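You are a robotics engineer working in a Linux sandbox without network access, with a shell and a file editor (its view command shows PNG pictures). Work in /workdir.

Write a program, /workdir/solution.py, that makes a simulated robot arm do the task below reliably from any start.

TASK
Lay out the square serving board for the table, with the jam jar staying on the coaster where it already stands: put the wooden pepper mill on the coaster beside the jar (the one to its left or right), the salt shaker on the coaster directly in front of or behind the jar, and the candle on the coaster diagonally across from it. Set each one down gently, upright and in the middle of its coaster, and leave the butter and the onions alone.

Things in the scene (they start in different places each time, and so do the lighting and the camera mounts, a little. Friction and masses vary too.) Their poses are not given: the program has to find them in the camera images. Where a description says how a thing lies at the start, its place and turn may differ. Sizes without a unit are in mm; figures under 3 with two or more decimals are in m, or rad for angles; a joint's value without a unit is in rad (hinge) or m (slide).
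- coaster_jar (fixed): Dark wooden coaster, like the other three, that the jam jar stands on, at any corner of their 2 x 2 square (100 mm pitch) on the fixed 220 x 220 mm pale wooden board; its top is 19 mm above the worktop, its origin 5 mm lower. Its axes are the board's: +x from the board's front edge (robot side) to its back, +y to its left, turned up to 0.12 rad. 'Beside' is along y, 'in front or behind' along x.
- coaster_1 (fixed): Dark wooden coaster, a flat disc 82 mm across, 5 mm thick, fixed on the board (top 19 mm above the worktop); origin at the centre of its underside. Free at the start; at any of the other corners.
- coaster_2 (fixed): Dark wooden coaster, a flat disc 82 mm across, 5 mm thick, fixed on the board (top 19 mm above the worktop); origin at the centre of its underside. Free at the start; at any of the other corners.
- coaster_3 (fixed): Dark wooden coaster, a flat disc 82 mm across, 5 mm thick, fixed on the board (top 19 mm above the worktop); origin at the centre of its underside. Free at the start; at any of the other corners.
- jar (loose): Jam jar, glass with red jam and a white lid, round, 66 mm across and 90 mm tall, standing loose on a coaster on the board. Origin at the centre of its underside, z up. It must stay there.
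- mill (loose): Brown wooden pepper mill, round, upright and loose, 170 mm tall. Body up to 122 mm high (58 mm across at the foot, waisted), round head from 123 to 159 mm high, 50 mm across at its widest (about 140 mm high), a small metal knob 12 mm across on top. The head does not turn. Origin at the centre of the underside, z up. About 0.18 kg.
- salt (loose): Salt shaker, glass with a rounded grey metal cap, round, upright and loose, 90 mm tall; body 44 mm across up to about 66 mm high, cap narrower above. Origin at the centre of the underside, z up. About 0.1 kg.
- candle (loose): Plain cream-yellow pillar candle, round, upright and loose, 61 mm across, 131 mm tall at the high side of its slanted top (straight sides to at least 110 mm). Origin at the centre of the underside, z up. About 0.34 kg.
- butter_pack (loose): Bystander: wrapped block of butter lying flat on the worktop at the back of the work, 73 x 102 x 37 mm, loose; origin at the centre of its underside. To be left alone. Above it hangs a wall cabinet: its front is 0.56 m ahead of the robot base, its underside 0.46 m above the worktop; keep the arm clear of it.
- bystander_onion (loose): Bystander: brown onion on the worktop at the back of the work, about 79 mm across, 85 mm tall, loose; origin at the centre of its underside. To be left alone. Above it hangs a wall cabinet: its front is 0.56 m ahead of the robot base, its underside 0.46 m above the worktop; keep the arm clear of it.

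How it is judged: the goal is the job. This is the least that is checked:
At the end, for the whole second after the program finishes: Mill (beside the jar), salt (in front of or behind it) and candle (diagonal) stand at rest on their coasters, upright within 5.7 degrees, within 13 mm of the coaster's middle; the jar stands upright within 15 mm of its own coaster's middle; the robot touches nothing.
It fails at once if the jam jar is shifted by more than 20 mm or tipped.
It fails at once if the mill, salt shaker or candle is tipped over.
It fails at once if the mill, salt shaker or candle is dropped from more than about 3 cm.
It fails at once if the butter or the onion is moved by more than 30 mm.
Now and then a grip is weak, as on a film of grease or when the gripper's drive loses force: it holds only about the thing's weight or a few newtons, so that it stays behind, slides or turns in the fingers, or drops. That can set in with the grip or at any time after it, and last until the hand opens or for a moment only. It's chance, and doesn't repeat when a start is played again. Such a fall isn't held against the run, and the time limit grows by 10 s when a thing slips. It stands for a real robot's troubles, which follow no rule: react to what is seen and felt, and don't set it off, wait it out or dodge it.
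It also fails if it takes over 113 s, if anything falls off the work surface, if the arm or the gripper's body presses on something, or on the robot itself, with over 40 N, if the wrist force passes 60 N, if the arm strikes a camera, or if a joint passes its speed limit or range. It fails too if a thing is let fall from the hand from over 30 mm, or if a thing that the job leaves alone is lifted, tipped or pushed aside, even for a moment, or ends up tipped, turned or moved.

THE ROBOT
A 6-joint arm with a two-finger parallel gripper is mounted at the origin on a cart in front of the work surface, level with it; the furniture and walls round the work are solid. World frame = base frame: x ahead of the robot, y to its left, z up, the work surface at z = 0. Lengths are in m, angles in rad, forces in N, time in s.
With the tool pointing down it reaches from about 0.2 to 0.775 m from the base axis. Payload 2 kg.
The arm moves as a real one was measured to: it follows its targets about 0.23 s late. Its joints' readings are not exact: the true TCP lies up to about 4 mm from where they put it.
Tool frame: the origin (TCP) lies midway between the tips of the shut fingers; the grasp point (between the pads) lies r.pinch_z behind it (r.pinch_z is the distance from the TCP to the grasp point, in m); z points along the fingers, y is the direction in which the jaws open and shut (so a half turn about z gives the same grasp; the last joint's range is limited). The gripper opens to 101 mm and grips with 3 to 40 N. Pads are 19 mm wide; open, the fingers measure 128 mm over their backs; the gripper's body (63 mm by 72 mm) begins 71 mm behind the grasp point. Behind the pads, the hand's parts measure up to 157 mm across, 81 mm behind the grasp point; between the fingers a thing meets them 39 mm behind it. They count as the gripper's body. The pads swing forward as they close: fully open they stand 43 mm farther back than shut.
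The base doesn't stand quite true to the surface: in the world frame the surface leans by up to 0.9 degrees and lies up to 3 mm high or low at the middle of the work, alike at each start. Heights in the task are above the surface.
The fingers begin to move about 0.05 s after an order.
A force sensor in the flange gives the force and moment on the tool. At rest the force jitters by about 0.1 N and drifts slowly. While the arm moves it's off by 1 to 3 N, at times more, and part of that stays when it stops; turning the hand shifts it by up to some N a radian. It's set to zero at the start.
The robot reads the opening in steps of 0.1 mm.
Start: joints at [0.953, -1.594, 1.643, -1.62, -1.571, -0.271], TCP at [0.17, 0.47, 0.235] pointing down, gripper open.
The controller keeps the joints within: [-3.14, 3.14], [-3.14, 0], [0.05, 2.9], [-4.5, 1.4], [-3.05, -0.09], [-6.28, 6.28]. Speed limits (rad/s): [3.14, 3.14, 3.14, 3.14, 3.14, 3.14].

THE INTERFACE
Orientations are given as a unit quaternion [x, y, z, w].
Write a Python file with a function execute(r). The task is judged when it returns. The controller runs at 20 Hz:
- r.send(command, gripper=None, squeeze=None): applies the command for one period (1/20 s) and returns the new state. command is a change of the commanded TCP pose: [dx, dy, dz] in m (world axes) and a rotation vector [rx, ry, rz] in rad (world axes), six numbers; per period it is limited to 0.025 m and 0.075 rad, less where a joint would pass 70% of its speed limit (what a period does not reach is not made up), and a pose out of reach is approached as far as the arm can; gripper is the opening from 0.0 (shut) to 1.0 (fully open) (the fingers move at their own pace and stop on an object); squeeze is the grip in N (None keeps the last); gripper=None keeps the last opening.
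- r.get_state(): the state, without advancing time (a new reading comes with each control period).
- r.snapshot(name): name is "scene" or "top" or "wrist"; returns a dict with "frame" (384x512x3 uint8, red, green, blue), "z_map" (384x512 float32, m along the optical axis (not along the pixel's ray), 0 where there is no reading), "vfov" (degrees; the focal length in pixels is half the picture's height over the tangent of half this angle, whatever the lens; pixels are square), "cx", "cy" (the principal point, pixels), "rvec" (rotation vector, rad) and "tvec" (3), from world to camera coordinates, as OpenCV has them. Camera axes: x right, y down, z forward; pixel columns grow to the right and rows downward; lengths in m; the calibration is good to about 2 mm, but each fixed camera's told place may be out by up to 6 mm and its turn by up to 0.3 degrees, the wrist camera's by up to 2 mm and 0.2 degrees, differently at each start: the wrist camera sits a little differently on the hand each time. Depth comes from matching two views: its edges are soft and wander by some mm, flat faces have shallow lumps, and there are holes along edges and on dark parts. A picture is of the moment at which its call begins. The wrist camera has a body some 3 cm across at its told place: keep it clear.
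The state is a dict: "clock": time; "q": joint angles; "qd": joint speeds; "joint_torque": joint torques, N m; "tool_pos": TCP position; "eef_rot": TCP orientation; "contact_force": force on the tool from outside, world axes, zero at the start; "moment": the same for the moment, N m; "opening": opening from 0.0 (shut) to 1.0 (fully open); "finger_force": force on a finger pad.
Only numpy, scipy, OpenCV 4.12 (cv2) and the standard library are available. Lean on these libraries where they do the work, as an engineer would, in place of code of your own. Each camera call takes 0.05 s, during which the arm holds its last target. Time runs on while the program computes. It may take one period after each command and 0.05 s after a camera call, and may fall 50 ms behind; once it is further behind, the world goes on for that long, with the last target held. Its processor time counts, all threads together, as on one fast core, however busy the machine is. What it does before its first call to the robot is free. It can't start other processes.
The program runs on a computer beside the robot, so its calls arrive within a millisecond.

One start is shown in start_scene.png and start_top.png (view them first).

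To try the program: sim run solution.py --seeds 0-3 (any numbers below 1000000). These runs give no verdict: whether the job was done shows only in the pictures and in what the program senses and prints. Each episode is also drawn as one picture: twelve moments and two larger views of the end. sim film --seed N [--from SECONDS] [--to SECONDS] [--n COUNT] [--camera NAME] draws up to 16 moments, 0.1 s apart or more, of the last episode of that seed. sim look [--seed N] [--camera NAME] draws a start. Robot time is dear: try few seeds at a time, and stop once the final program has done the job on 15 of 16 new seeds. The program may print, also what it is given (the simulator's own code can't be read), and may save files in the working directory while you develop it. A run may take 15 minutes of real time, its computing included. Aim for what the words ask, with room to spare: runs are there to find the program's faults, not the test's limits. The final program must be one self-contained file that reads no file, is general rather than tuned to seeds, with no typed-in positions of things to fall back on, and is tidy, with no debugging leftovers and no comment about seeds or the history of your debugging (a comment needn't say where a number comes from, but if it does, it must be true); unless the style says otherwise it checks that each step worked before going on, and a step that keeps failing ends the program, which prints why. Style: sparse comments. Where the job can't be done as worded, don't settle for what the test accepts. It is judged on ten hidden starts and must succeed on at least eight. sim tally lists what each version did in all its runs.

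View /workdir/start_scene.png

View /workdir/start_top.png

```bash
cd /workdir; ls -la; sim --help; sim run --help; sim look --help; sim film --help; nproc; python3 -c "import matplotlib; print(1)"
```

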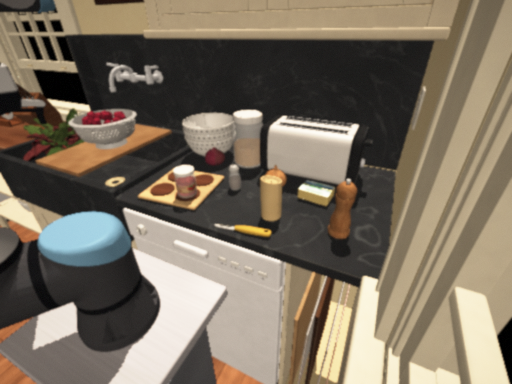

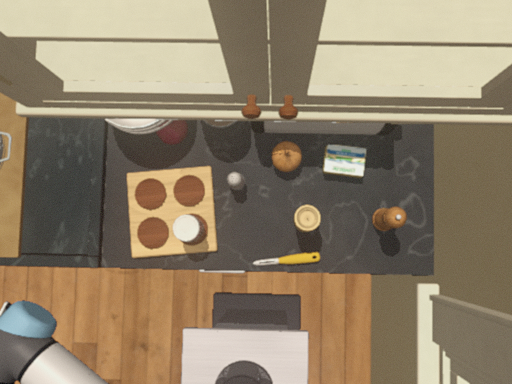

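```text
total 596
drwxr-xr-x  3 agent agent   4096 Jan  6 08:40 .
drwxr-xr-x 23 root  root    4096 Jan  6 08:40 ..
drwxr-xr-x  2 agent agent   4096 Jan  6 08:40 pics
-rw-r--r--  1 agent agent 283419 Jan  1  1970 start_scene.png
-rw-r--r--  1 agent agent 307731 Jan  1  1970 start_top.png
usage: sim [-h] {run,look,film,tally} ...

positional arguments:
  {run,look,film,tally}

options:
  -h, --help            show this help message and exit
usage: sim run [-h] [--seeds SEEDS] [--film] program

positional arguments:
  program

options:
  -h, --help     show this help message and exit
  --seeds SEEDS
  --film
usage: sim look [-h] [--seed SEED] [--camera CAMERA]

options:
  -h, --help       show this help message and exit
  --seed SEED
  --camera CAMERA
usage: sim film [-h] [--seed SEED] [--from START] [--to STOP] [--n N]
                [--camera CAMERA]

options:
  -h, --help       show this help message and exit
  --seed SEED
  --from START
  --to STOP
  --n N
  --camera CAMERA
4
Traceback (most recent call last):
  File "<string>", line 1, in <module>
    import matplotlib; print(1)
    ^^^^^^^^^^^^^^^^^
ModuleNotFoundError: No module named 'matplotlib'
```

```bash
cd /workdir; mkdir -p data; cat > cap.py <<'E'
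import numpy as np, pickle, time, os
def execute(r):
    s=r.get_state(); print(s, r.pinch_z, [a for a in dir(r) if not a.startswith('_')])
    d={n:r.snapshot(n) for n in ('scene','top','wrist')}
    d['state']=s
    i=len(os.listdir('data'))
    pickle.dump(d,open(f'data/s{i}.pkl','wb'))
    for n in ('scene','top','wrist'): print(n,{k:v for k,v in d[n].items() if k not in('frame','z_map')})
E
time sim run cap.py --seeds 0-7; ls data pics
```

```text
seed 0: ran (1.45 s)
  peaks (forces smoothed over 0.04 s; joint_speed as a share of its limit): {'wrist_N': 0.02, 'joint_speed': 0.0}
  printed:
    {'clock': 0.0, 'q': array([ 0.952704, -1.5939  ,  1.6434  , -1.6203  , -1.5708  , -0.271308]), 'qd': array([ 0.0010641 , -0.00044949, -0.00179469, -0.00090673, -0.00162522,
           -0.00026186]), 'joint_torque': array([-1.80278140e-01, -2.06528091e+01, -2.25270717e+01, -2.46291244e+00,
           -1.20530304e-02,  1.91378983e-02]), 'tool_pos': array([0.16993086, 0.47023063, 0.23499387]), 'eef_rot': array([8.18497197e-01, 5.74510520e-01, 2.34472935e-06, 1.11734603e-06]), 'contact_force': array([0., 0., 0.]), 'moment': array([-5.97932999e-05, -8.41310832e-04,  5.08917672e-04]), 'finger_force': 0.0, 'opening': 1.0003174603174603} 0.015 ['Unreachable', 'get_state', 'pinch_z', 'send', 'snapshot']
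    scene {'vfov': 70.73864508252245, 'cx': 253.22216575970006, 'cy': 188.77580335635682, 'rvec': array([ 1.86722682, -1.14160569,  0.60438367]), 'tvec': array([-0.27588594,  0.24270907,  0.5410401 ])}
    top {'vfov': 39.658093507297174, 'cx': 262.5702770410721, 'cy': 203.49246703250796, 'rvec': array([ 2.19012711, -2.18332396,  0.09543684]), 'tvec': array([-0.0392416 ,  0.48882548,  1.32448042])}
    wrist {'vfov': 58.095775556085215, 'cx': 254.06861200584837, 'cy': 188.31570526740205, 'rvec': array([-2.72553545,  0.47528186,  0.09179171]), 'tvec': array([0.00268552, 0.39075301, 0.59462151])}
seed 1: ran (1.45 s)
  peaks (forces smoothed over 0.04 s; joint_speed as a share of its limit): {'wrist_N': 0.02, 'joint_speed': 0.0}
  printed:
    {'clock': 0.0, 'q': array([ 0.952704, -1.5939  ,  1.6434  , -1.6203  , -1.5708  , -0.271296]), 'qd': array([-0.00025698,  0.00048178, -0.00151293, -0.00019115,  0.00205093,
            0.00140504]), 'joint_torque': array([ -0.16994064, -20.71531995, -22.50347797,  -2.45583302,
             0.04062457,   0.04446195]), 'tool_pos': array([0.16993086, 0.47023063, 0.23499387]), 'eef_rot': array([8.18500644e-01, 5.74505609e-01, 2.34473605e-06, 1.11733196e-06]), 'contact_force': array([0., 0., 0.]), 'moment': array([0.00975127, 0.00650047, 0.00367439]), 'finger_force': 0.0, 'opening': 1.0003174603174603} 0.015 ['Unreachable', 'get_state', 'pinch_z', 'send', 'snapshot']
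    scene {'vfov': 70.73864508252245, 'cx': 253.22216575970006, 'cy': 188.77580335635682, 'rvec': array([ 1.88033863, -1.11557192,  0.62413992]), 'tvec': array([-0.2749404 ,  0.25234335,  0.52076085])}
    top {'vfov': 39.658093507297174, 'cx': 262.5702770410721, 'cy': 203.49246703250796, 'rvec': array([ 2.18078628, -2.22227183,  0.07408318]), 'tvec': array([-0.04673933,  0.45665193,  1.33137183])}
    wrist {'vfov': 58.095775556085215, 'cx': 254.06861200584837, 'cy': 188.31570526740205, 'rvec': array([-2.72553545,  0.47528186,  0.09179171]), 'tvec': array([0.00268704, 0.39075317, 0.59462152])}
seed 2: ran (1.45 s)
  peaks (forces smoothed over 0.04 s; joint_speed as a share of its limit): {'wrist_N': 0.02, 'joint_speed': 0.0}
  printed:
    {'clock': 0.0, 'q': array([ 0.952704, -1.5939  ,  1.6434  , -1.6203  , -1.5708  , -0.271296]), 'qd': array([-0.00049521, -0.00071097,  0.00133327,  0.00057763,  0.00112526,
           -0.00166658]), 'joint_torque': array([-1.80106889e-01, -2.07573404e+01, -2.25289347e+01, -2.46386277e+00,
           -7.72749278e-03, -3.42689083e-02]), 'tool_pos': array([0.16993086, 0.47023063, 0.23499387]), 'eef_rot': array([8.18500644e-01, 5.74505609e-01, 2.34473605e-06, 1.11733196e-06]), 'contact_force': array([0., 0., 0.]), 'moment': array([-0.00014969,  0.00141665,  0.00106828]), 'finger_force': 0.0, 'opening': 1.0003174603174603} 0.015 ['Unreachable', 'get_state', 'pinch_z', 'send', 'snapshot']
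    scene {'vfov': 70.73864508252245, 'cx': 253.22216575970006, 'cy': 188.77580335635682, 'rvec': array([ 1.89348328, -1.11979519,  0.62486641]), 'tvec': array([-0.28439922,  0.23542913,  0.54912493])}
    top {'vfov': 39.658093507297174, 'cx': 262.5702770410721, 'cy': 203.49246703250796, 'rvec': array([ 2.15334681, -2.21729629,  0.08630231]), 'tvec': array([-0.03622857,  0.47450798,  1.3515356 ])}
    wrist {'vfov': 58.095775556085215, 'cx': 254.06861200584837, 'cy': 188.31570526740205, 'rvec': array([-2.72553545,  0.47528186,  0.09179171]), 'tvec': array([0.0026887 , 0.3907525 , 0.59462136])}
seed 3: ran (1.45 s)
  peaks (forces smoothed over 0.04 s; joint_speed as a share of its limit): {'wrist_N': 0.02, 'joint_speed': 0.0}
  printed:
    {'clock': 0.0, 'q': array([ 0.952704, -1.5939  ,  1.6434  , -1.6203  , -1.5708  , -0.271296]), 'qd': array([-0.00080982,  0.00109953,  0.00032749,  0.00095792, -0.0004097 ,
           -0.00121795]), 'joint_torque': array([-2.20005432e-01, -2.08279390e+01, -2.25396742e+01, -2.41038126e+00,
            1.47676612e-02, -6.76650814e-03]), 'tool_pos': array([0.16993086, 0.47023063, 0.23499387]), 'eef_rot': array([8.18500644e-01, 5.74505609e-01, 2.34473605e-06, 1.11733196e-06]), 'contact_force': array([0., 0., 0.]), 'moment': array([-0.00767663,  0.00120237,  0.00585209]), 'finger_force': 0.0, 'opening': 1.0003174603174603} 0.015 ['Unreachable', 'get_state', 'pinch_z', 'send', 'snapshot']
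    scene {'vfov': 70.73864508252245, 'cx': 253.22216575970006, 'cy': 188.77580335635682, 'rvec': array([ 1.91253182, -1.06642317,  0.62896359]), 'tvec': array([-0.27637867,  0.24134029,  0.54293328])}
    top {'vfov': 39.658093507297174, 'cx': 262.5702770410721, 'cy': 203.49246703250796, 'rvec': array([ 2.17977612, -2.20683947,  0.07232286]), 'tvec': array([-0.04519255,  0.46972505,  1.35190381])}
    wrist {'vfov': 58.095775556085215, 'cx': 254.06861200584837, 'cy': 188.31570526740205, 'rvec': array([-2.72553545,  0.47528186,  0.09179171]), 'tvec': array([0.00268642, 0.39075323, 0.59462154])}
seed 4: ran (1.45 s)
  peaks (forces smoothed over 0.04 s; joint_speed as a share of its limit): {'wrist_N': 0.02, 'joint_speed': 0.0}
  printed:
    {'clock': 0.0, 'q': array([ 0.952704, -1.5939  ,  1.6434  , -1.6203  , -1.5708  , -0.271296]), 'qd': array([-9.99942692e-05,  5.97396816e-04, -4.24963555e-04, -9.64378382e-04,
           -9.14042811e-04,  1.92572061e-04]), 'joint_torque': array([ -0.18842043, -20.7943275 , -22.5398877 ,  -2.44495849,
            -0.05035974,  -0.02601662]), 'tool_pos': array([0.16993086, 0.47023063, 0.23499387]), 'eef_rot': array([8.18500644e-01, 5.74505609e-01, 2.34473605e-06, 1.11733196e-06]), 'contact_force': array([0., 0., 0.]), 'moment': array([ 0.00136178, -0.00254697,  0.01191858]), 'finger_force': 0.0, 'opening': 1.0003174603174603} 0.015 ['Unreachable', 'get_state', 'pinch_z', 'send', 'snapshot']
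    scene {'vfov': 70.73864508252245, 'cx': 253.22216575970006, 'cy': 188.77580335635682, 'rvec': array([ 1.91005841, -1.14184305,  0.62250669]), 'tvec': array([-0.27704272,  0.25001019,  0.53944842])}
    top {'vfov': 39.658093507297174, 'cx': 262.5702770410721, 'cy': 203.49246703250796, 'rvec': array([ 2.15271564, -2.22324504,  0.10441234]), 'tvec': array([-0.04388312,  0.49458856,  1.31503446])}
    wrist {'vfov': 58.095775556085215, 'cx': 254.06861200584837, 'cy': 188.31570526740205, 'rvec': array([-2.72553545,  0.47528186,  0.09179171]), 'tvec': array([0.00268715, 0.39075326, 0.59462154])}
seed 5: ran (1.45 s)
  peaks (forces smoothed over 0.04 s; joint_speed as a share of its limit): {'wrist_N': 0.02, 'joint_speed': 0.0}
  printed:
    {'clock': 0.0, 'q': array([ 0.952704, -1.5939  ,  1.6434  , -1.6203  , -1.5708  , -0.271308]), 'qd': array([ 0.00062791,  0.0021612 , -0.00081295, -0.00181673,  0.00055648,
           -0.00029189]), 'joint_torque': array([-1.83705144e-01, -2.08816974e+01, -2.25876351e+01, -2.42298679e+00,
           -6.31542283e-02,  2.22632480e-02]), 'tool_pos': array([0.16993086, 0.47023063, 0.23499387]), 'eef_rot': array([8.18497197e-01, 5.74510520e-01, 2.34472935e-06, 1.11734603e-06]), 'contact_force': array([0., 0., 0.]), 'moment': array([-0.01147033, -0.00403424, -0.00097858]), 'finger_force': 0.0, 'opening': 1.0003174603174603} 0.015 ['Unreachable', 'get_state', 'pinch_z', 'send', 'snapshot']
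    scene {'vfov': 70.73864508252245, 'cx': 253.22216575970006, 'cy': 188.77580335635682, 'rvec': array([ 1.84359895, -1.12354784,  0.64112629]), 'tvec': array([-0.2650496 ,  0.26829194,  0.51226975])}
    top {'vfov': 39.658093507297174, 'cx': 262.5702770410721, 'cy': 203.49246703250796, 'rvec': array([ 2.16196736, -2.20418114,  0.1059136 ]), 'tvec': array([-0.04419397,  0.47907489,  1.34458495])}
    wrist {'vfov': 58.095775556085215, 'cx': 254.06861200584837, 'cy': 188.31570526740205, 'rvec': array([-2.72553545,  0.47528186,  0.09179171]), 'tvec': array([0.00268772, 0.39075247, 0.59462136])}
seed 6: ran (1.45 s)
  peaks (forces smoothed over 0.04 s; joint_speed as a share of its limit): {'wrist_N': 0.02, 'joint_speed': 0.0}
  printed:
    {'clock': 0.0, 'q': array([ 0.952692, -1.5939  ,  1.6434  , -1.6203  , -1.5708  , -0.271296]), 'qd': array([-0.00092395,  0.0017921 ,  0.00025916, -0.00111522, -0.00064433,
            0.00033509]), 'joint_torque': array([-2.03243857e-01, -2.07993589e+01, -2.25320887e+01, -2.40028532e+00,
            3.78948447e-02,  2.13860021e-02]), 'tool_pos': array([0.1699365 , 0.47022859, 0.23499387]), 'eef_rot': array([8.18504091e-01, 5.74500698e-01, 2.34472935e-06, 1.11734603e-06]), 'contact_force': array([0., 0., 0.]), 'moment': array([ 0.00141873, -0.00767613,  0.00529297]), 'finger_force': 0.0, 'opening': 1.0003174603174603} 0.015 ['Unreachable', 'get_state', 'pinch_z', 'send', 'snapshot']
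    scene {'vfov': 70.73864508252245, 'cx': 253.22216575970006, 'cy': 188.77580335635682, 'rvec': array([ 1.87559514, -1.14278193,  0.61493929]), 'tvec': array([-0.26547061,  0.27428934,  0.52848297])}
    top {'vfov': 39.658093507297174, 'cx': 262.5702770410721, 'cy': 203.49246703250796, 'rvec': array([ 2.21331931, -2.16068525,  0.0833938 ]), 'tvec': array([-0.07173742,  0.46591523,  1.35178146])}
    wrist {'vfov': 58.095775556085215, 'cx': 254.06861200584837, 'cy': 188.31570526740205, 'rvec': array([-2.72553545,  0.47528186,  0.09179171]), 'tvec': array([0.0026868 , 0.39075331, 0.59462155])}
seed 7: ran (1.45 s)
  peaks (forces smoothed over 0.04 s; joint_speed as a share of its limit): {'wrist_N': 0.02, 'joint_speed': 0.0}
  printed:
    {'clock': 0.0, 'q': array([ 0.952704, -1.5939  ,  1.6434  , -1.6203  , -1.5708  , -0.271308]), 'qd': array([-6.53000188e-04,  2.17182015e-04,  2.19360373e-04,  6.04057218e-05,
            1.55177470e-03, -1.36613718e-03]), 'joint_torque': array([ -0.18965825, -20.74561248, -22.5707271 ,  -2.35482321,
            -0.04425446,  -0.06622499]), 'tool_pos': array([0.16993086, 0.47023063, 0.23499387]), 'eef_rot': array([8.18497197e-01, 5.74510520e-01, 2.34472935e-06, 1.11734603e-06]), 'contact_force': array([0., 0., 0.]), 'moment': array([ 0.00904574, -0.00315296, -0.00835197]), 'finger_force': 0.0, 'opening': 1.0003174603174603} 0.015 ['Unreachable', 'get_state', 'pinch_z', 'send', 'snapshot']
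    scene {'vfov': 70.73864508252245, 'cx': 253.22216575970006, 'cy': 188.77580335635682, 'rvec': array([ 1.82976931, -1.13446377,  0.65071446]), 'tvec': array([-0.27787603,  0.25732693,  0.52974831])}
    top {'vfov': 39.658093507297174, 'cx': 262.5702770410721, 'cy': 203.49246703250796, 'rvec': array([ 2.19200757, -2.22404424,  0.10466679]), 'tvec': array([-0.06735727,  0.46649447,  1.32380565])}
    wrist {'vfov': 58.095775556085215, 'cx': 254.06861200584837, 'cy': 188.31570526740205, 'rvec': array([-2.72553545,  0.47528186,  0.09179171]), 'tvec': array([0.00268817, 0.39075403, 0.59462169])}
8 run
data:
s0.pkl
s1.pkl
s2.pkl
s3.pkl
s4.pkl
s5.pkl
s6.pkl
s7.pkl

pics:

real	0m12.075s
user	0m0.025s
sys	0m0.004s
```

```bash
cd /workdir; cat > v.py <<'E'
import numpy as np, pickle, cv2
from scipy.spatial.transform import Rotation as R
def cloud(s):
    z=s['z_map'];f=192/np.tan(np.radians(s['vfov'])/2)
    v,u=np.mgrid[:384,:512]
    P=np.stack([(u-s['cx'])/f*z,(v-s['cy'])/f*z,z],-1)
    return (P-s['tvec'])@R.from_rotvec(s['rvec']).as_matrix()
def hcol(s):
    P=cloud(s);h=cv2.applyColorMap(np.clip((P[...,2]+.02)/.22*255,0,255).astype('u1'),cv2.COLORMAP_TURBO);h[s['z_map']==0]=0;return h
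if __name__=='__main__':
    D=[pickle.load(open(f'data/s{i}.pkl','rb')) for i in range(8)]
    T=[cv2.resize(d['top']['frame'][90:300,80:460,::-1],None,fx=2,fy=2) for d in D]
    cv2.imwrite('a.png',np.vstack([np.hstack(T[i:i+2]) for i in range(0,8,2)]))
    T=[cv2.resize(d['scene']['frame'][80:290,80:460,::-1],None,fx=2,fy=2) for d in D]
    cv2.imwrite('c.png',np.vstack([np.hstack(T[i:i+2]) for i in range(0,8,2)]))
    d=D[0]
    cv2.imwrite('b.png',np.vstack([np.hstack([d[n]['frame'][...,::-1] for n in('scene','top','wrist')]),np.hstack([hcol(d[n]) for n in('scene','top','wrist')])]))
    for n in('scene','top','wrist'):
        Rm=R.from_rotvec(d[n]['rvec']).as_matrix();c=-Rm.T@d[n]['tvec'];print(n,c)
    Rt=R.from_quat(d['state']['eef_rot']).as_matrix();print(Rt,Rt.T@(c-d['state']['tool_pos']),Rt.T@Rm.T)
E
python3 v.py
```

View /workdir/a.png

View /workdir/b.png

View /workdir/c.png

```text
scene [-0.14199577 -0.39125514  0.48705017]
top [ 0.38491324 -0.03526293  1.35420266]
wrist [0.19503746 0.54952333 0.40774319]
[[ 3.39886610e-01  9.40466423e-01  5.12216290e-06]
 [ 9.40466423e-01 -3.39886610e-01  8.65054165e-07]
 [ 2.55450898e-06  4.52320189e-06 -1.00000000e+00]] [ 0.08310596 -0.00333783 -0.17274912] [[ 1.42643576e-03 -9.28965224e-01 -3.70164257e-01]
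 [ 9.99998894e-01  1.48053683e-03  1.37957547e-04]
 [ 4.19884051e-04 -3.70164045e-01  9.28966309e-01]]
```

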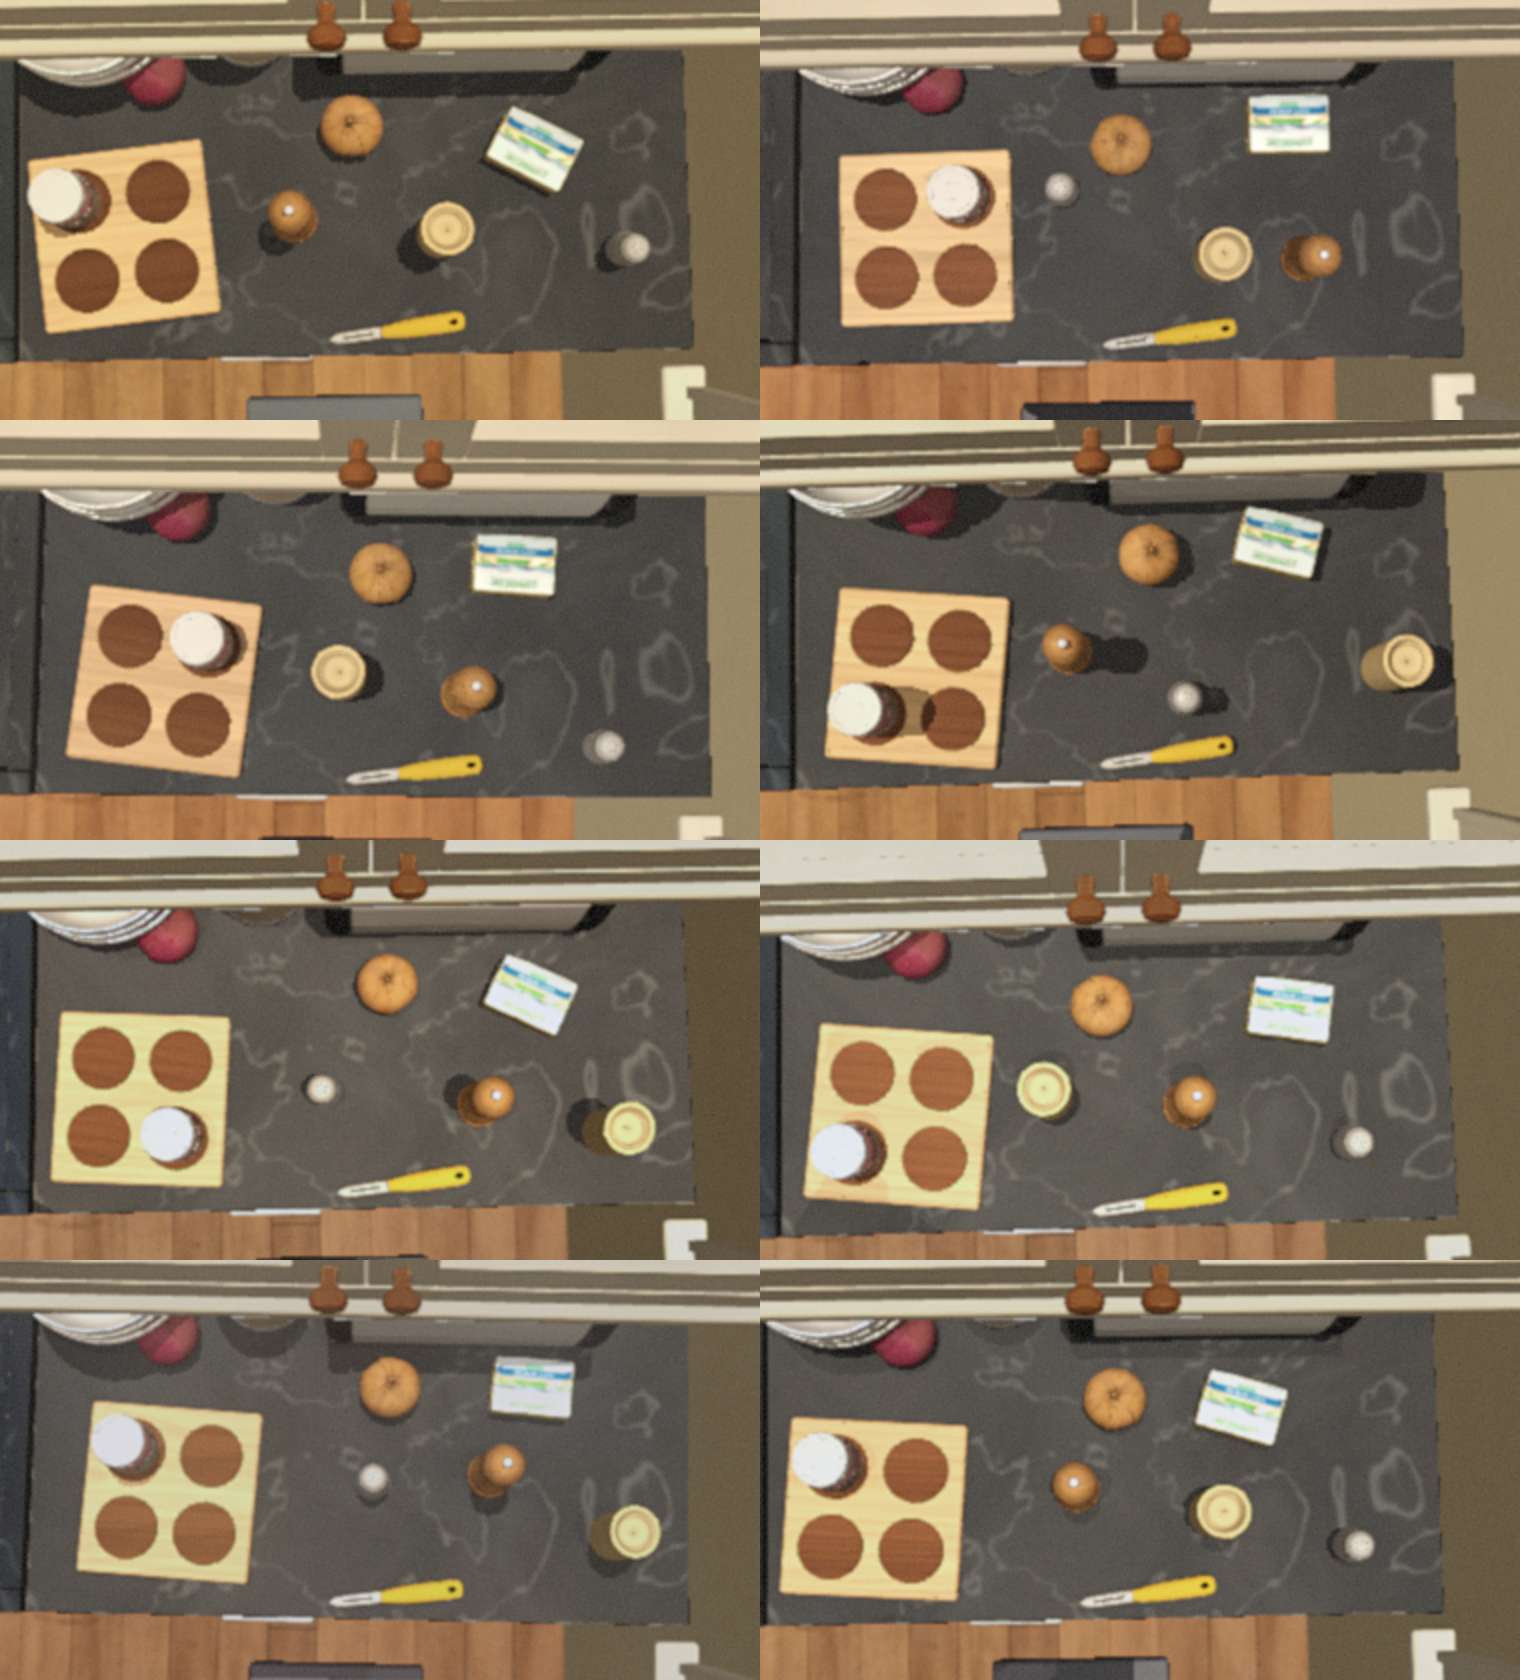

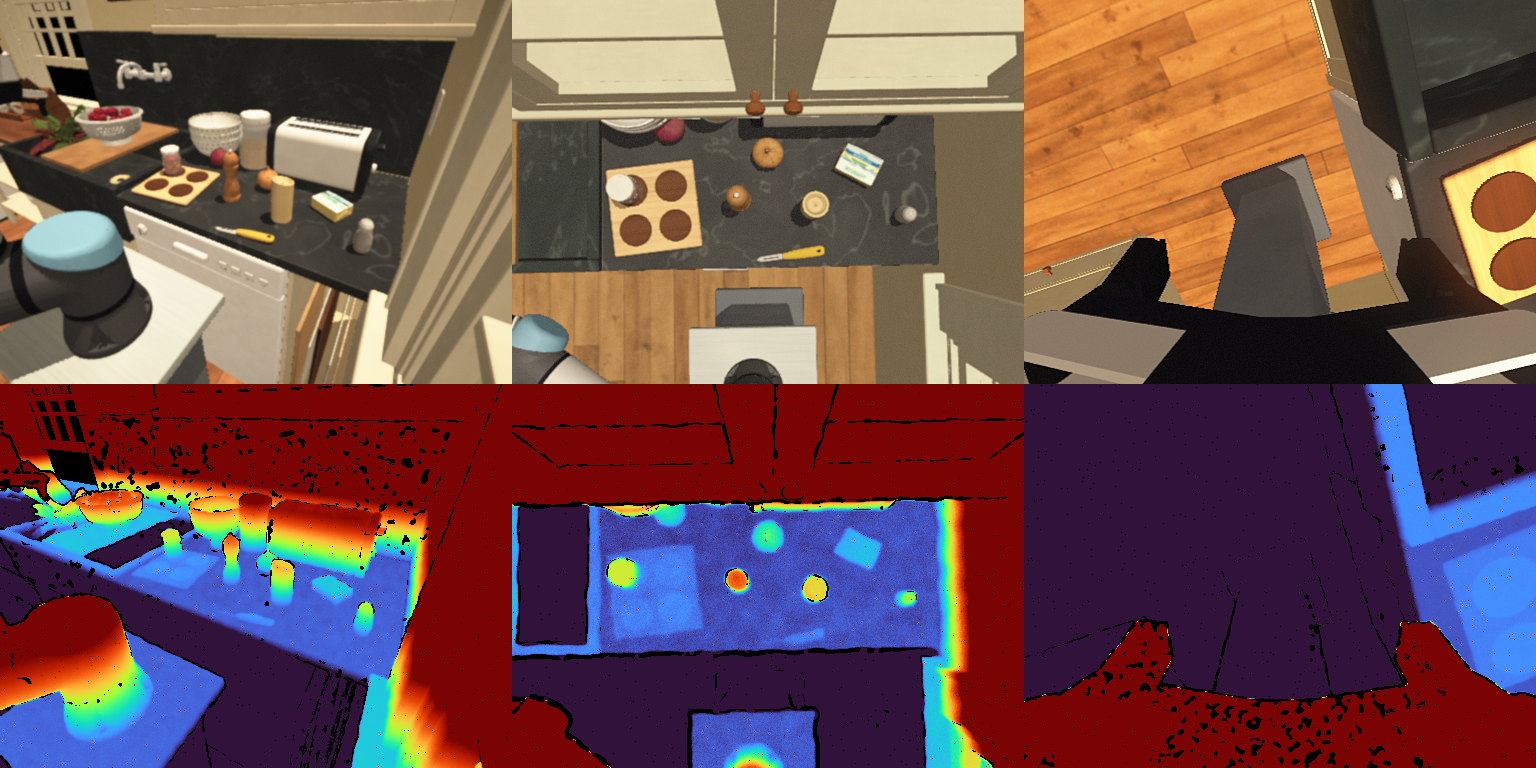

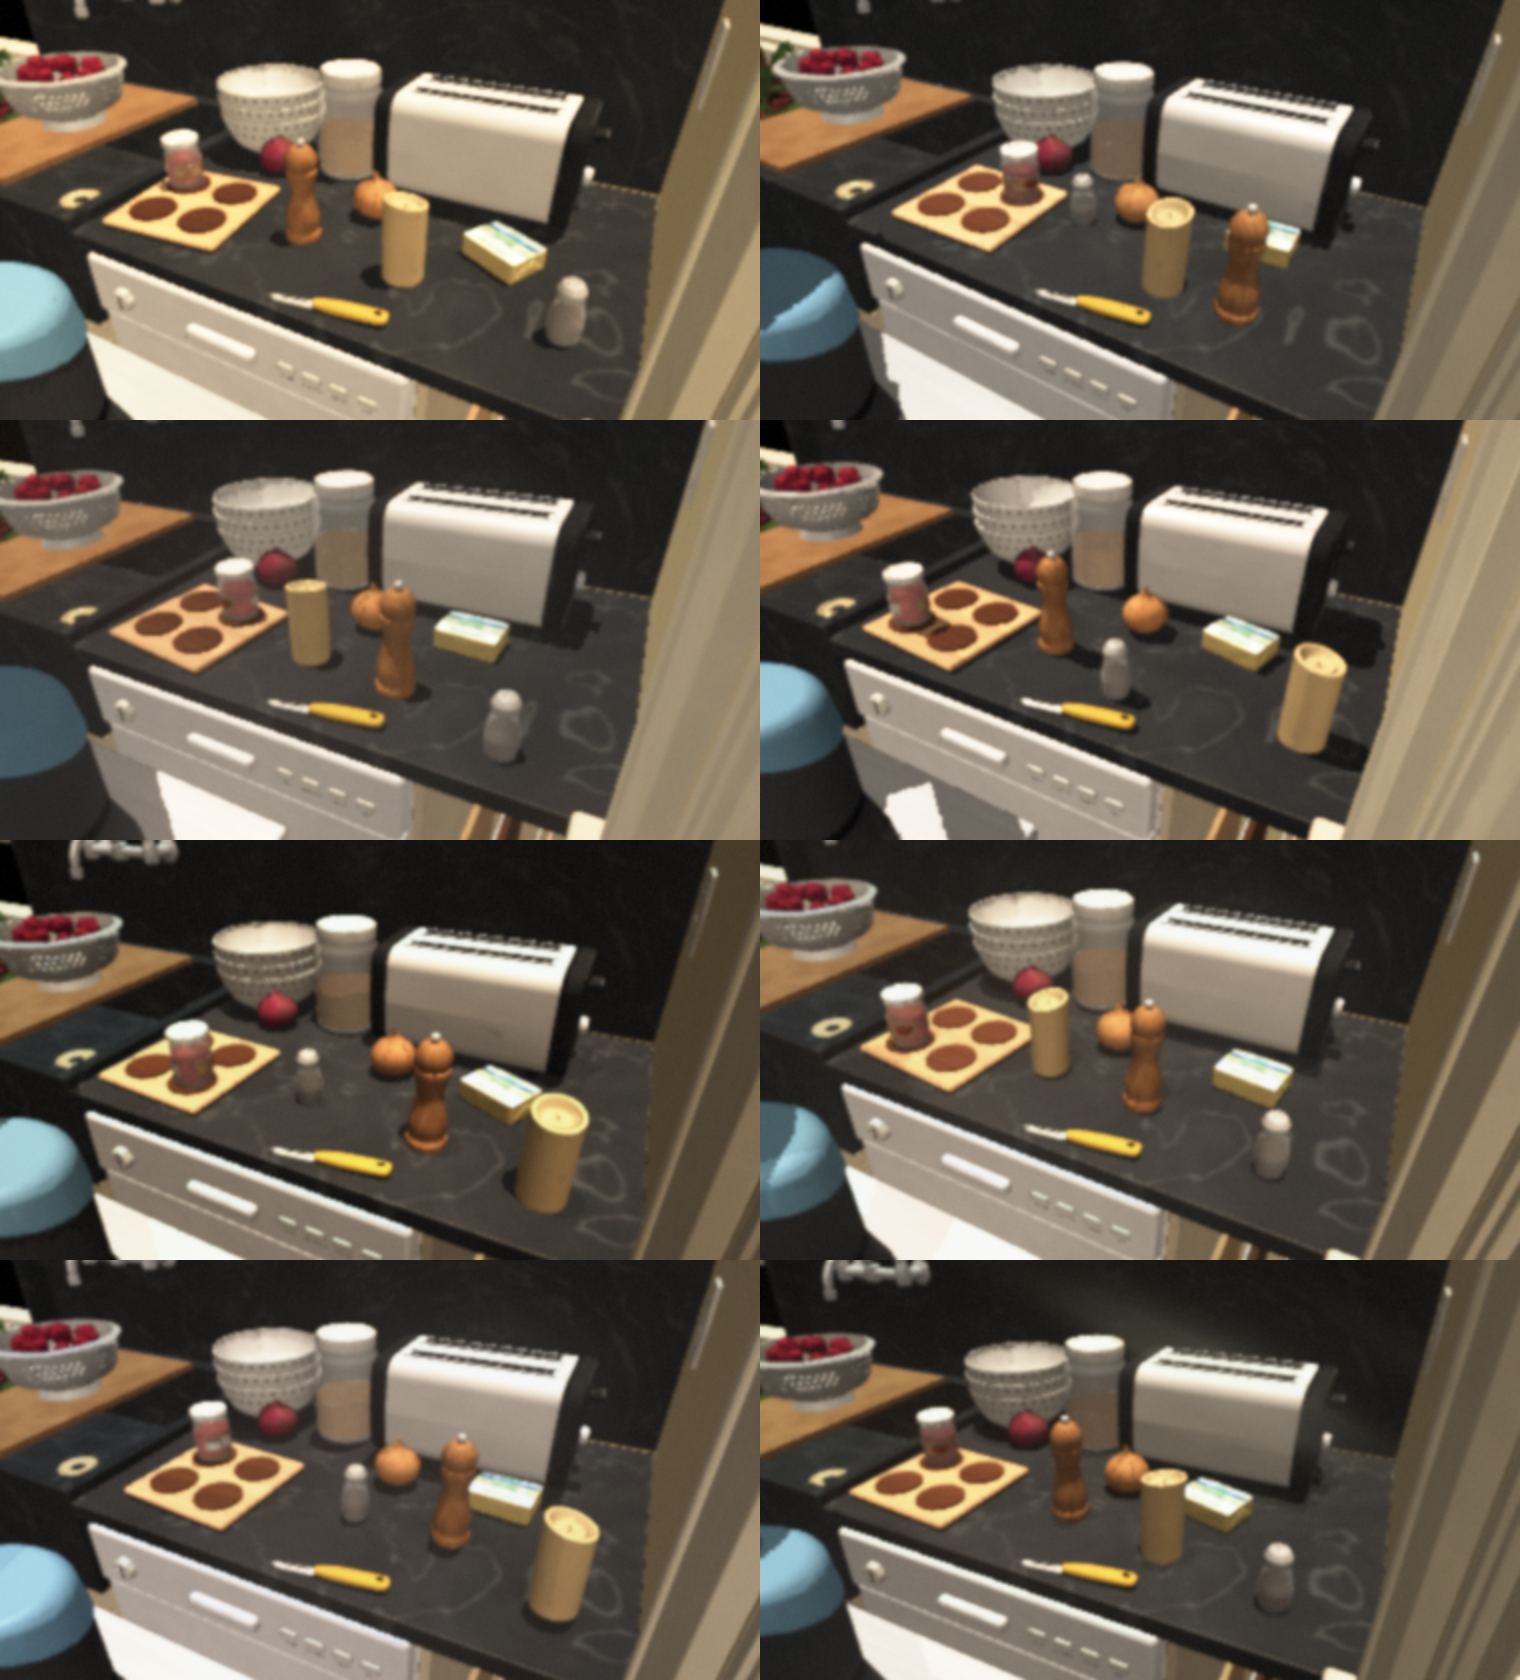

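```bash
cd /workdir; cat > g.py <<'E'
from v import *
from scipy import ndimage as ni
D=[pickle.load(open(f'data/s{i}.pkl','rb')) for i in range(8)]
for d in D:
    s=d['top'];P=cloud(s);ok=s['z_map']>0
    m=ok&(P[...,0]>.3)&(P[...,0]<.65)&(abs(P[...,1])<.4)&(abs(P[...,2])<.012)
    Q=P[m]
    for _ in range(4):
        A=np.c_[Q[:,:2]-[.45,0],np.ones(len(Q))];c=np.linalg.lstsq(A,Q[:,2],rcond=None)[0];e=Q[:,2]-A@c;Q=Q[abs(e)<2*e.std()]
    print('plane',c.round(4),e.std(), np.percentile(Q,[0,100],axis=0).round(3).tolist())
    H=P[...,2]-((P[...,:2]-[.45,0])@c[:2]+c[2])
    l,n=ni.label(ok&(H>.03)&(H<.25)&(P[...,0]>.25))
    for i in range(1,n+1):
        m=l==i
        if m.sum()<40: continue
        print('  ',m.sum(),P[m].mean(0).round(3),'h',np.percentile(H[m],[50,90,100]).round(3),'ext',np.ptp(P[m][:,:2],axis=0).round(3),np.median(s['frame'][m],axis=0))
d=D[0]
im=np.zeros((1000,1400,3),'u1');Z=np.full((1000,1400),-1.)
Ps=np.vstack([cloud(d[n])[d[n]['z_map']>0] for d in D[:1] for n in('top','scene')])
Ps=Ps[(Ps[:,2]>-.02)&(Ps[:,2]<.7)];Ps=Ps[np.argsort(Ps[:,2])]
col=cv2.applyColorMap(np.clip(Ps[:,2]/.7*255,0,255).astype('u1')[:,None],cv2.COLORMAP_TURBO)[:,0]
for p,c in zip(Ps,col): cv2.circle(im,(int(700-p[1]*1000),int(850-p[0]*1000)),1,c.tolist(),-1)
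for k in range(-7,9):
    cv2.line(im,(700-k*100,0),(700-k*100,999),(90,90,90));cv2.line(im,(0,850-k*100),(1399,850-k*100),(90,90,90))
    cv2.putText(im,str(k/10),(700-k*100,990),0,.5,(255,255,255));cv2.putText(im,str(k/10),(0,850-k*100),0,.5,(255,255,255))
cv2.imwrite('a.png',im)
E
python3 g.py
```

View /workdir/a.png

```text
plane [-0.0093 -0.0043 -0.002 ] 0.002886652932653858 [[0.3, -0.4, -0.011], [0.65, 0.392, 0.007]]
   6174 [ 0.438 -0.471  0.145] h [0.149 0.231 0.25 ] ext [0.413 0.06 ] [117. 101.  72.]
   1049 [ 0.644 -0.174  0.101] h [0.105 0.148 0.249] ext [0.03  0.334] [116. 105.  90.]
   580 [0.511 0.589 0.033] h [0.037 0.042 0.185] ext [0.343 0.074] [171. 132.  79.]
   938 [0.64  0.235 0.079] h [0.069 0.138 0.173] ext [0.05  0.204] [149.  85.  81.]
   728 [ 0.581 -0.04   0.053] h [0.057 0.068 0.083] ext [0.076 0.075] [190.5 134.5  73. ]
   949 [ 0.548 -0.266  0.034] h [0.036 0.04  0.045] ext [0.095 0.108] [223. 225. 197.]
   827 [0.492 0.304 0.088] h [0.105 0.111 0.116] ext [0.08  0.082] [239. 230. 204.]
   436 [0.466 0.031 0.131] h [0.151 0.161 0.174] ext [0.062 0.052] [163. 113.  62.]
   521 [ 0.446 -0.146  0.107] h [0.116 0.124 0.133] ext [0.067 0.058] [222. 190. 128.]
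   248 [ 0.421 -0.373  0.067] h [0.07  0.088 0.093] ext [0.038 0.047] [150.  137.  118.5]
plane [-0.009  -0.0114  0.002 ] 0.0028286947229017737 [[0.301, -0.4, -0.009], [0.65, 0.4, 0.012]]
   2382 [0.506 0.592 0.034] h [0.037 0.042 0.246] ext [0.396 0.131] [175. 131.  85.]
   1084 [ 0.648 -0.184  0.108] h [0.105 0.161 0.247] ext [0.03  0.342] [121. 113. 103.]
   6031 [ 0.437 -0.482  0.152] h [0.149 0.232 0.25 ] ext [0.418 0.059] [115. 101.  77.]
   902 [0.642 0.224 0.084] h [0.07  0.14  0.249] ext [0.051 0.203] [144.   79.   84.5]
   983 [ 0.596 -0.256  0.039] h [0.036 0.04  0.045] ext [0.072 0.103] [218. 221. 205.]
   632 [ 0.571 -0.044  0.057] h [0.057 0.069 0.082] ext [0.072 0.071] [186. 134.  79.]
   820 [0.508 0.155 0.09 ] h [0.105 0.111 0.118] ext [0.081 0.084] [239. 226. 211.]
   208 [0.515 0.028 0.069] h [0.074 0.088 0.095] ext [0.037 0.043] [161.5 150.5 139. ]
   576 [ 0.43  -0.165  0.115] h [0.116 0.121 0.13 ] ext [0.071 0.07 ] [212.5 183.5 131. ]
   457 [ 0.426 -0.269  0.128] h [0.145 0.16  0.169] ext [0.048 0.077] [152. 106.  63.]
plane [-0.0107 -0.0084  0.0042] 0.002535512817176256 [[0.303, -0.4, -0.006], [0.65, 0.388, 0.012]]
   2323 [0.532 0.596 0.038] h [0.038 0.043 0.126] ext [0.409 0.069] [180. 136.  87.]
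   82 [0.671 0.077 0.073] h [0.055 0.122 0.237] ext [0.04  0.072] [115.5  99.   80. ]
   1007 [0.649 0.23  0.088] h [0.078 0.138 0.22 ] ext [0.05 0.18] [143. 109.  99.]
   71 [ 0.652 -0.015  0.101] h [0.101 0.133 0.185] ext [0.024 0.025] [33. 31. 31.]
   1201 [ 0.652 -0.193  0.109] h [0.108 0.148 0.238] ext [0.025 0.325] [132. 123. 111.]
   6540 [ 0.438 -0.476  0.153] h [0.15  0.231 0.25 ] ext [0.422 0.064] [152. 135. 102.]
   950 [ 0.591 -0.225  0.041] h [0.036 0.04  0.047] ext [0.07  0.099] [215. 219. 198.]
   655 [ 0.579 -0.055  0.059] h [0.057 0.069 0.084] ext [0.071 0.075] [192. 139.  80.]
   716 [0.491 0.159 0.093] h [0.104 0.11  0.115] ext [0.073 0.077] [243. 232. 214.]
   561 [ 0.451 -0.007  0.113] h [0.115 0.123 0.131] ext [0.06  0.067] [218. 189. 134.]
   448 [ 0.431 -0.154  0.131] h [0.145 0.159 0.169] ext [0.062 0.046] [164. 116.  67.]
   225 [ 0.367 -0.325  0.075] h [0.07  0.09  0.096] ext [0.037 0.044] [173. 163. 148.]
plane [-0.0053 -0.0061  0.006 ] 0.002511121956397484 [[0.304, -0.4, -0.002], [0.65, 0.392, 0.012]]
   2182 [0.518 0.595 0.04 ] h [0.038 0.043 0.096] ext [0.411 0.07 ] [172. 139.  87.]
   6048 [ 0.443 -0.475  0.151] h [0.145 0.23  0.25 ] ext [0.435 0.06 ] [155. 137. 101.]
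   1372 [ 0.653 -0.177  0.118] h [0.114 0.159 0.246] ext [0.039 0.355] [100.  92.  81.]
   80 [0.672 0.074 0.067] h [0.052 0.095 0.19 ] ext [0.032 0.084] [91.5 78.  63. ]
   1073 [0.65  0.233 0.091] h [0.083 0.136 0.221] ext [0.053 0.205] [122. 105.  93.]
   983 [ 0.599 -0.249  0.043] h [0.036 0.04  0.048] ext [0.087 0.109] [216. 218. 195.]
   628 [ 0.586 -0.082  0.062] h [0.058 0.069 0.083] ext [0.073 0.067] [185. 131.  74.]
   331 [0.465 0.022 0.136] h [0.149 0.16  0.171] ext [0.05  0.051] [166. 116.  66.]
   728 [ 0.436 -0.376  0.11 ] h [0.114 0.123 0.131] ext [0.075 0.089] [205. 175. 120.]
   202 [ 0.407 -0.121  0.077] h [0.076 0.088 0.095] ext [0.041 0.038] [175.5 165.  148. ]
   781 [0.4   0.27  0.097] h [0.105 0.112 0.117] ext [0.071 0.086] [238. 233. 213.]
plane [-0.0089 -0.0076  0.0018] 0.0027727959842913574 [[0.302, -0.4, -0.008], [0.65, 0.389, 0.011]]
   2174 [0.523 0.593 0.037] h [0.038 0.043 0.156] ext [0.413 0.065] [160. 129.  92.]
   1557 [ 0.647 -0.176  0.113] h [0.116 0.157 0.237] ext [0.036 0.368] [111. 101.  87.]
   6023 [ 0.437 -0.476  0.151] h [0.149 0.23  0.25 ] ext [0.422 0.061] [94. 80. 57.]
   114 [0.667 0.078 0.067] h [0.057 0.113 0.237] ext [0.043 0.074] [89.  74.5 59. ]
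   1119 [0.648 0.233 0.083] h [0.076 0.134 0.194] ext [0.061 0.216] [169. 123. 116.]
   679 [ 0.581 -0.082  0.056] h [0.056 0.067 0.081] ext [0.074 0.074] [210. 151.  84.]
   859 [ 0.564 -0.267  0.038] h [0.035 0.039 0.045] ext [0.094 0.108] [224. 230. 224.]
   210 [0.448 0.001 0.07 ] h [0.073 0.088 0.095] ext [0.039 0.041] [184.  169.5 149. ]
   430 [ 0.427 -0.194  0.125] h [0.142 0.159 0.168] ext [0.056 0.054] [171.5 117.5  65. ]
   704 [ 0.39  -0.356  0.108] h [0.113 0.121 0.128] ext [0.07  0.085] [216. 193. 133.]
   706 [0.396 0.185 0.093] h [0.104 0.109 0.115] ext [0.068 0.08 ] [225. 230. 233.]
plane [-0.0086  0.0046 -0.0049] 0.004473682222471474 [[0.3, -0.4, -0.012], [0.65, 0.4, 0.007]]
   5937 [ 0.44  -0.477  0.138] h [0.149 0.23  0.25 ] ext [0.415 0.071] [107.  94.  69.]
   1031 [ 0.643 -0.176  0.094] h [0.103 0.153 0.249] ext [0.037 0.347] [112. 104.  92.]
   41 [0.653 0.072 0.1  ] h [0.08  0.226 0.248] ext [0.04  0.048] [98. 86. 68.]
   915 [0.64  0.231 0.077] h [0.068 0.134 0.246] ext [0.048 0.188] [165.  99. 101.]
   676 [ 0.57  -0.031  0.048] h [0.055 0.066 0.081] ext [0.07  0.073] [213.  157.   90.5]
   1013 [ 0.559 -0.27   0.029] h [0.036 0.04  0.046] ext [0.076 0.104] [226. 232. 227.]
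   609 [0.462 0.039 0.101] h [0.112 0.118 0.124] ext [0.07  0.072] [224. 213. 152.]
   393 [ 0.444 -0.131  0.121] h [0.146 0.16  0.169] ext [0.05  0.058] [185. 132.  75.]
   730 [0.399 0.273 0.084] h [0.097 0.103 0.108] ext [0.071 0.075] [228. 232. 238.]
   249 [ 0.393 -0.331  0.063] h [0.073 0.092 0.096] ext [0.04  0.045] [174. 164. 148.]
plane [-0.0031 -0.0076  0.007 ] 0.0022396200356312687 [[0.302, -0.4, -0.001], [0.65, 0.388, 0.012]]
   1875 [0.526 0.589 0.042] h [0.036 0.041 0.242] ext [0.396 0.134] [154. 121.  84.]
   1090 [0.645 0.23  0.089] h [0.071 0.136 0.234] ext [0.055 0.242] [151. 107.  99.]
   78 [0.669 0.074 0.067] h [0.05  0.1   0.191] ext [0.032 0.072] [101.   86.5  72.5]
   1327 [ 0.648 -0.176  0.118] h [0.114 0.154 0.242] ext [0.031 0.354] [113. 105.  96.]
   5838 [ 0.44  -0.478  0.154] h [0.147 0.231 0.25 ] ext [0.424 0.06 ] [104.  92.  70.]
   662 [ 0.593 -0.089  0.062] h [0.057 0.067 0.08 ] ext [0.075 0.074] [194. 142.  85.]
   969 [ 0.596 -0.266  0.044] h [0.036 0.039 0.044] ext [0.073 0.1  ] [211. 216. 212.]
   773 [0.507 0.232 0.097] h [0.105 0.11  0.116] ext [0.074 0.083] [217. 217. 222.]
   409 [ 0.485 -0.215  0.124] h [0.139 0.158 0.168] ext [0.064 0.05 ] [161. 115.  71.]
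   186 [ 0.472 -0.069  0.074] h [0.072 0.088 0.092] ext [0.036 0.038] [180.5 170.  157.5]
   705 [ 0.413 -0.37   0.114] h [0.115 0.126 0.133] ext [0.071 0.08 ] [204. 182. 131.]
plane [-0.003  -0.0068  0.0057] 0.0024955061040990135 [[0.303, -0.4, -0.002], [0.65, 0.395, 0.012]]
   1014 [ 0.649 -0.179  0.109] h [0.104 0.148 0.246] ext [0.048 0.371] [103.5  96.   86. ]
   6442 [ 0.439 -0.476  0.154] h [0.15  0.231 0.25 ] ext [0.419 0.059] [102.  89.  66.]
   891 [0.641 0.226 0.091] h [0.072 0.138 0.25 ] ext [0.049 0.188] [147.  84.  84.]
   686 [ 0.572 -0.061  0.061] h [0.057 0.068 0.081] ext [0.074 0.072] [199.5 145.5  83. ]
   978 [ 0.561 -0.217  0.044] h [0.037 0.041 0.047] ext [0.086 0.106] [227. 232. 223.]
   872 [0.496 0.278 0.096] h [0.104 0.11  0.115] ext [0.076 0.087] [229. 230. 227.]
   303 [ 0.464 -0.013  0.148] h [0.15  0.159 0.171] ext [0.047 0.046] [185. 134.  76.]
   616 [ 0.43  -0.18   0.115] h [0.115 0.121 0.131] ext [0.065 0.065] [222. 200. 143.]
   251 [ 0.389 -0.345  0.074] h [0.069 0.088 0.093] ext [0.04  0.047] [160. 151. 137.]
```

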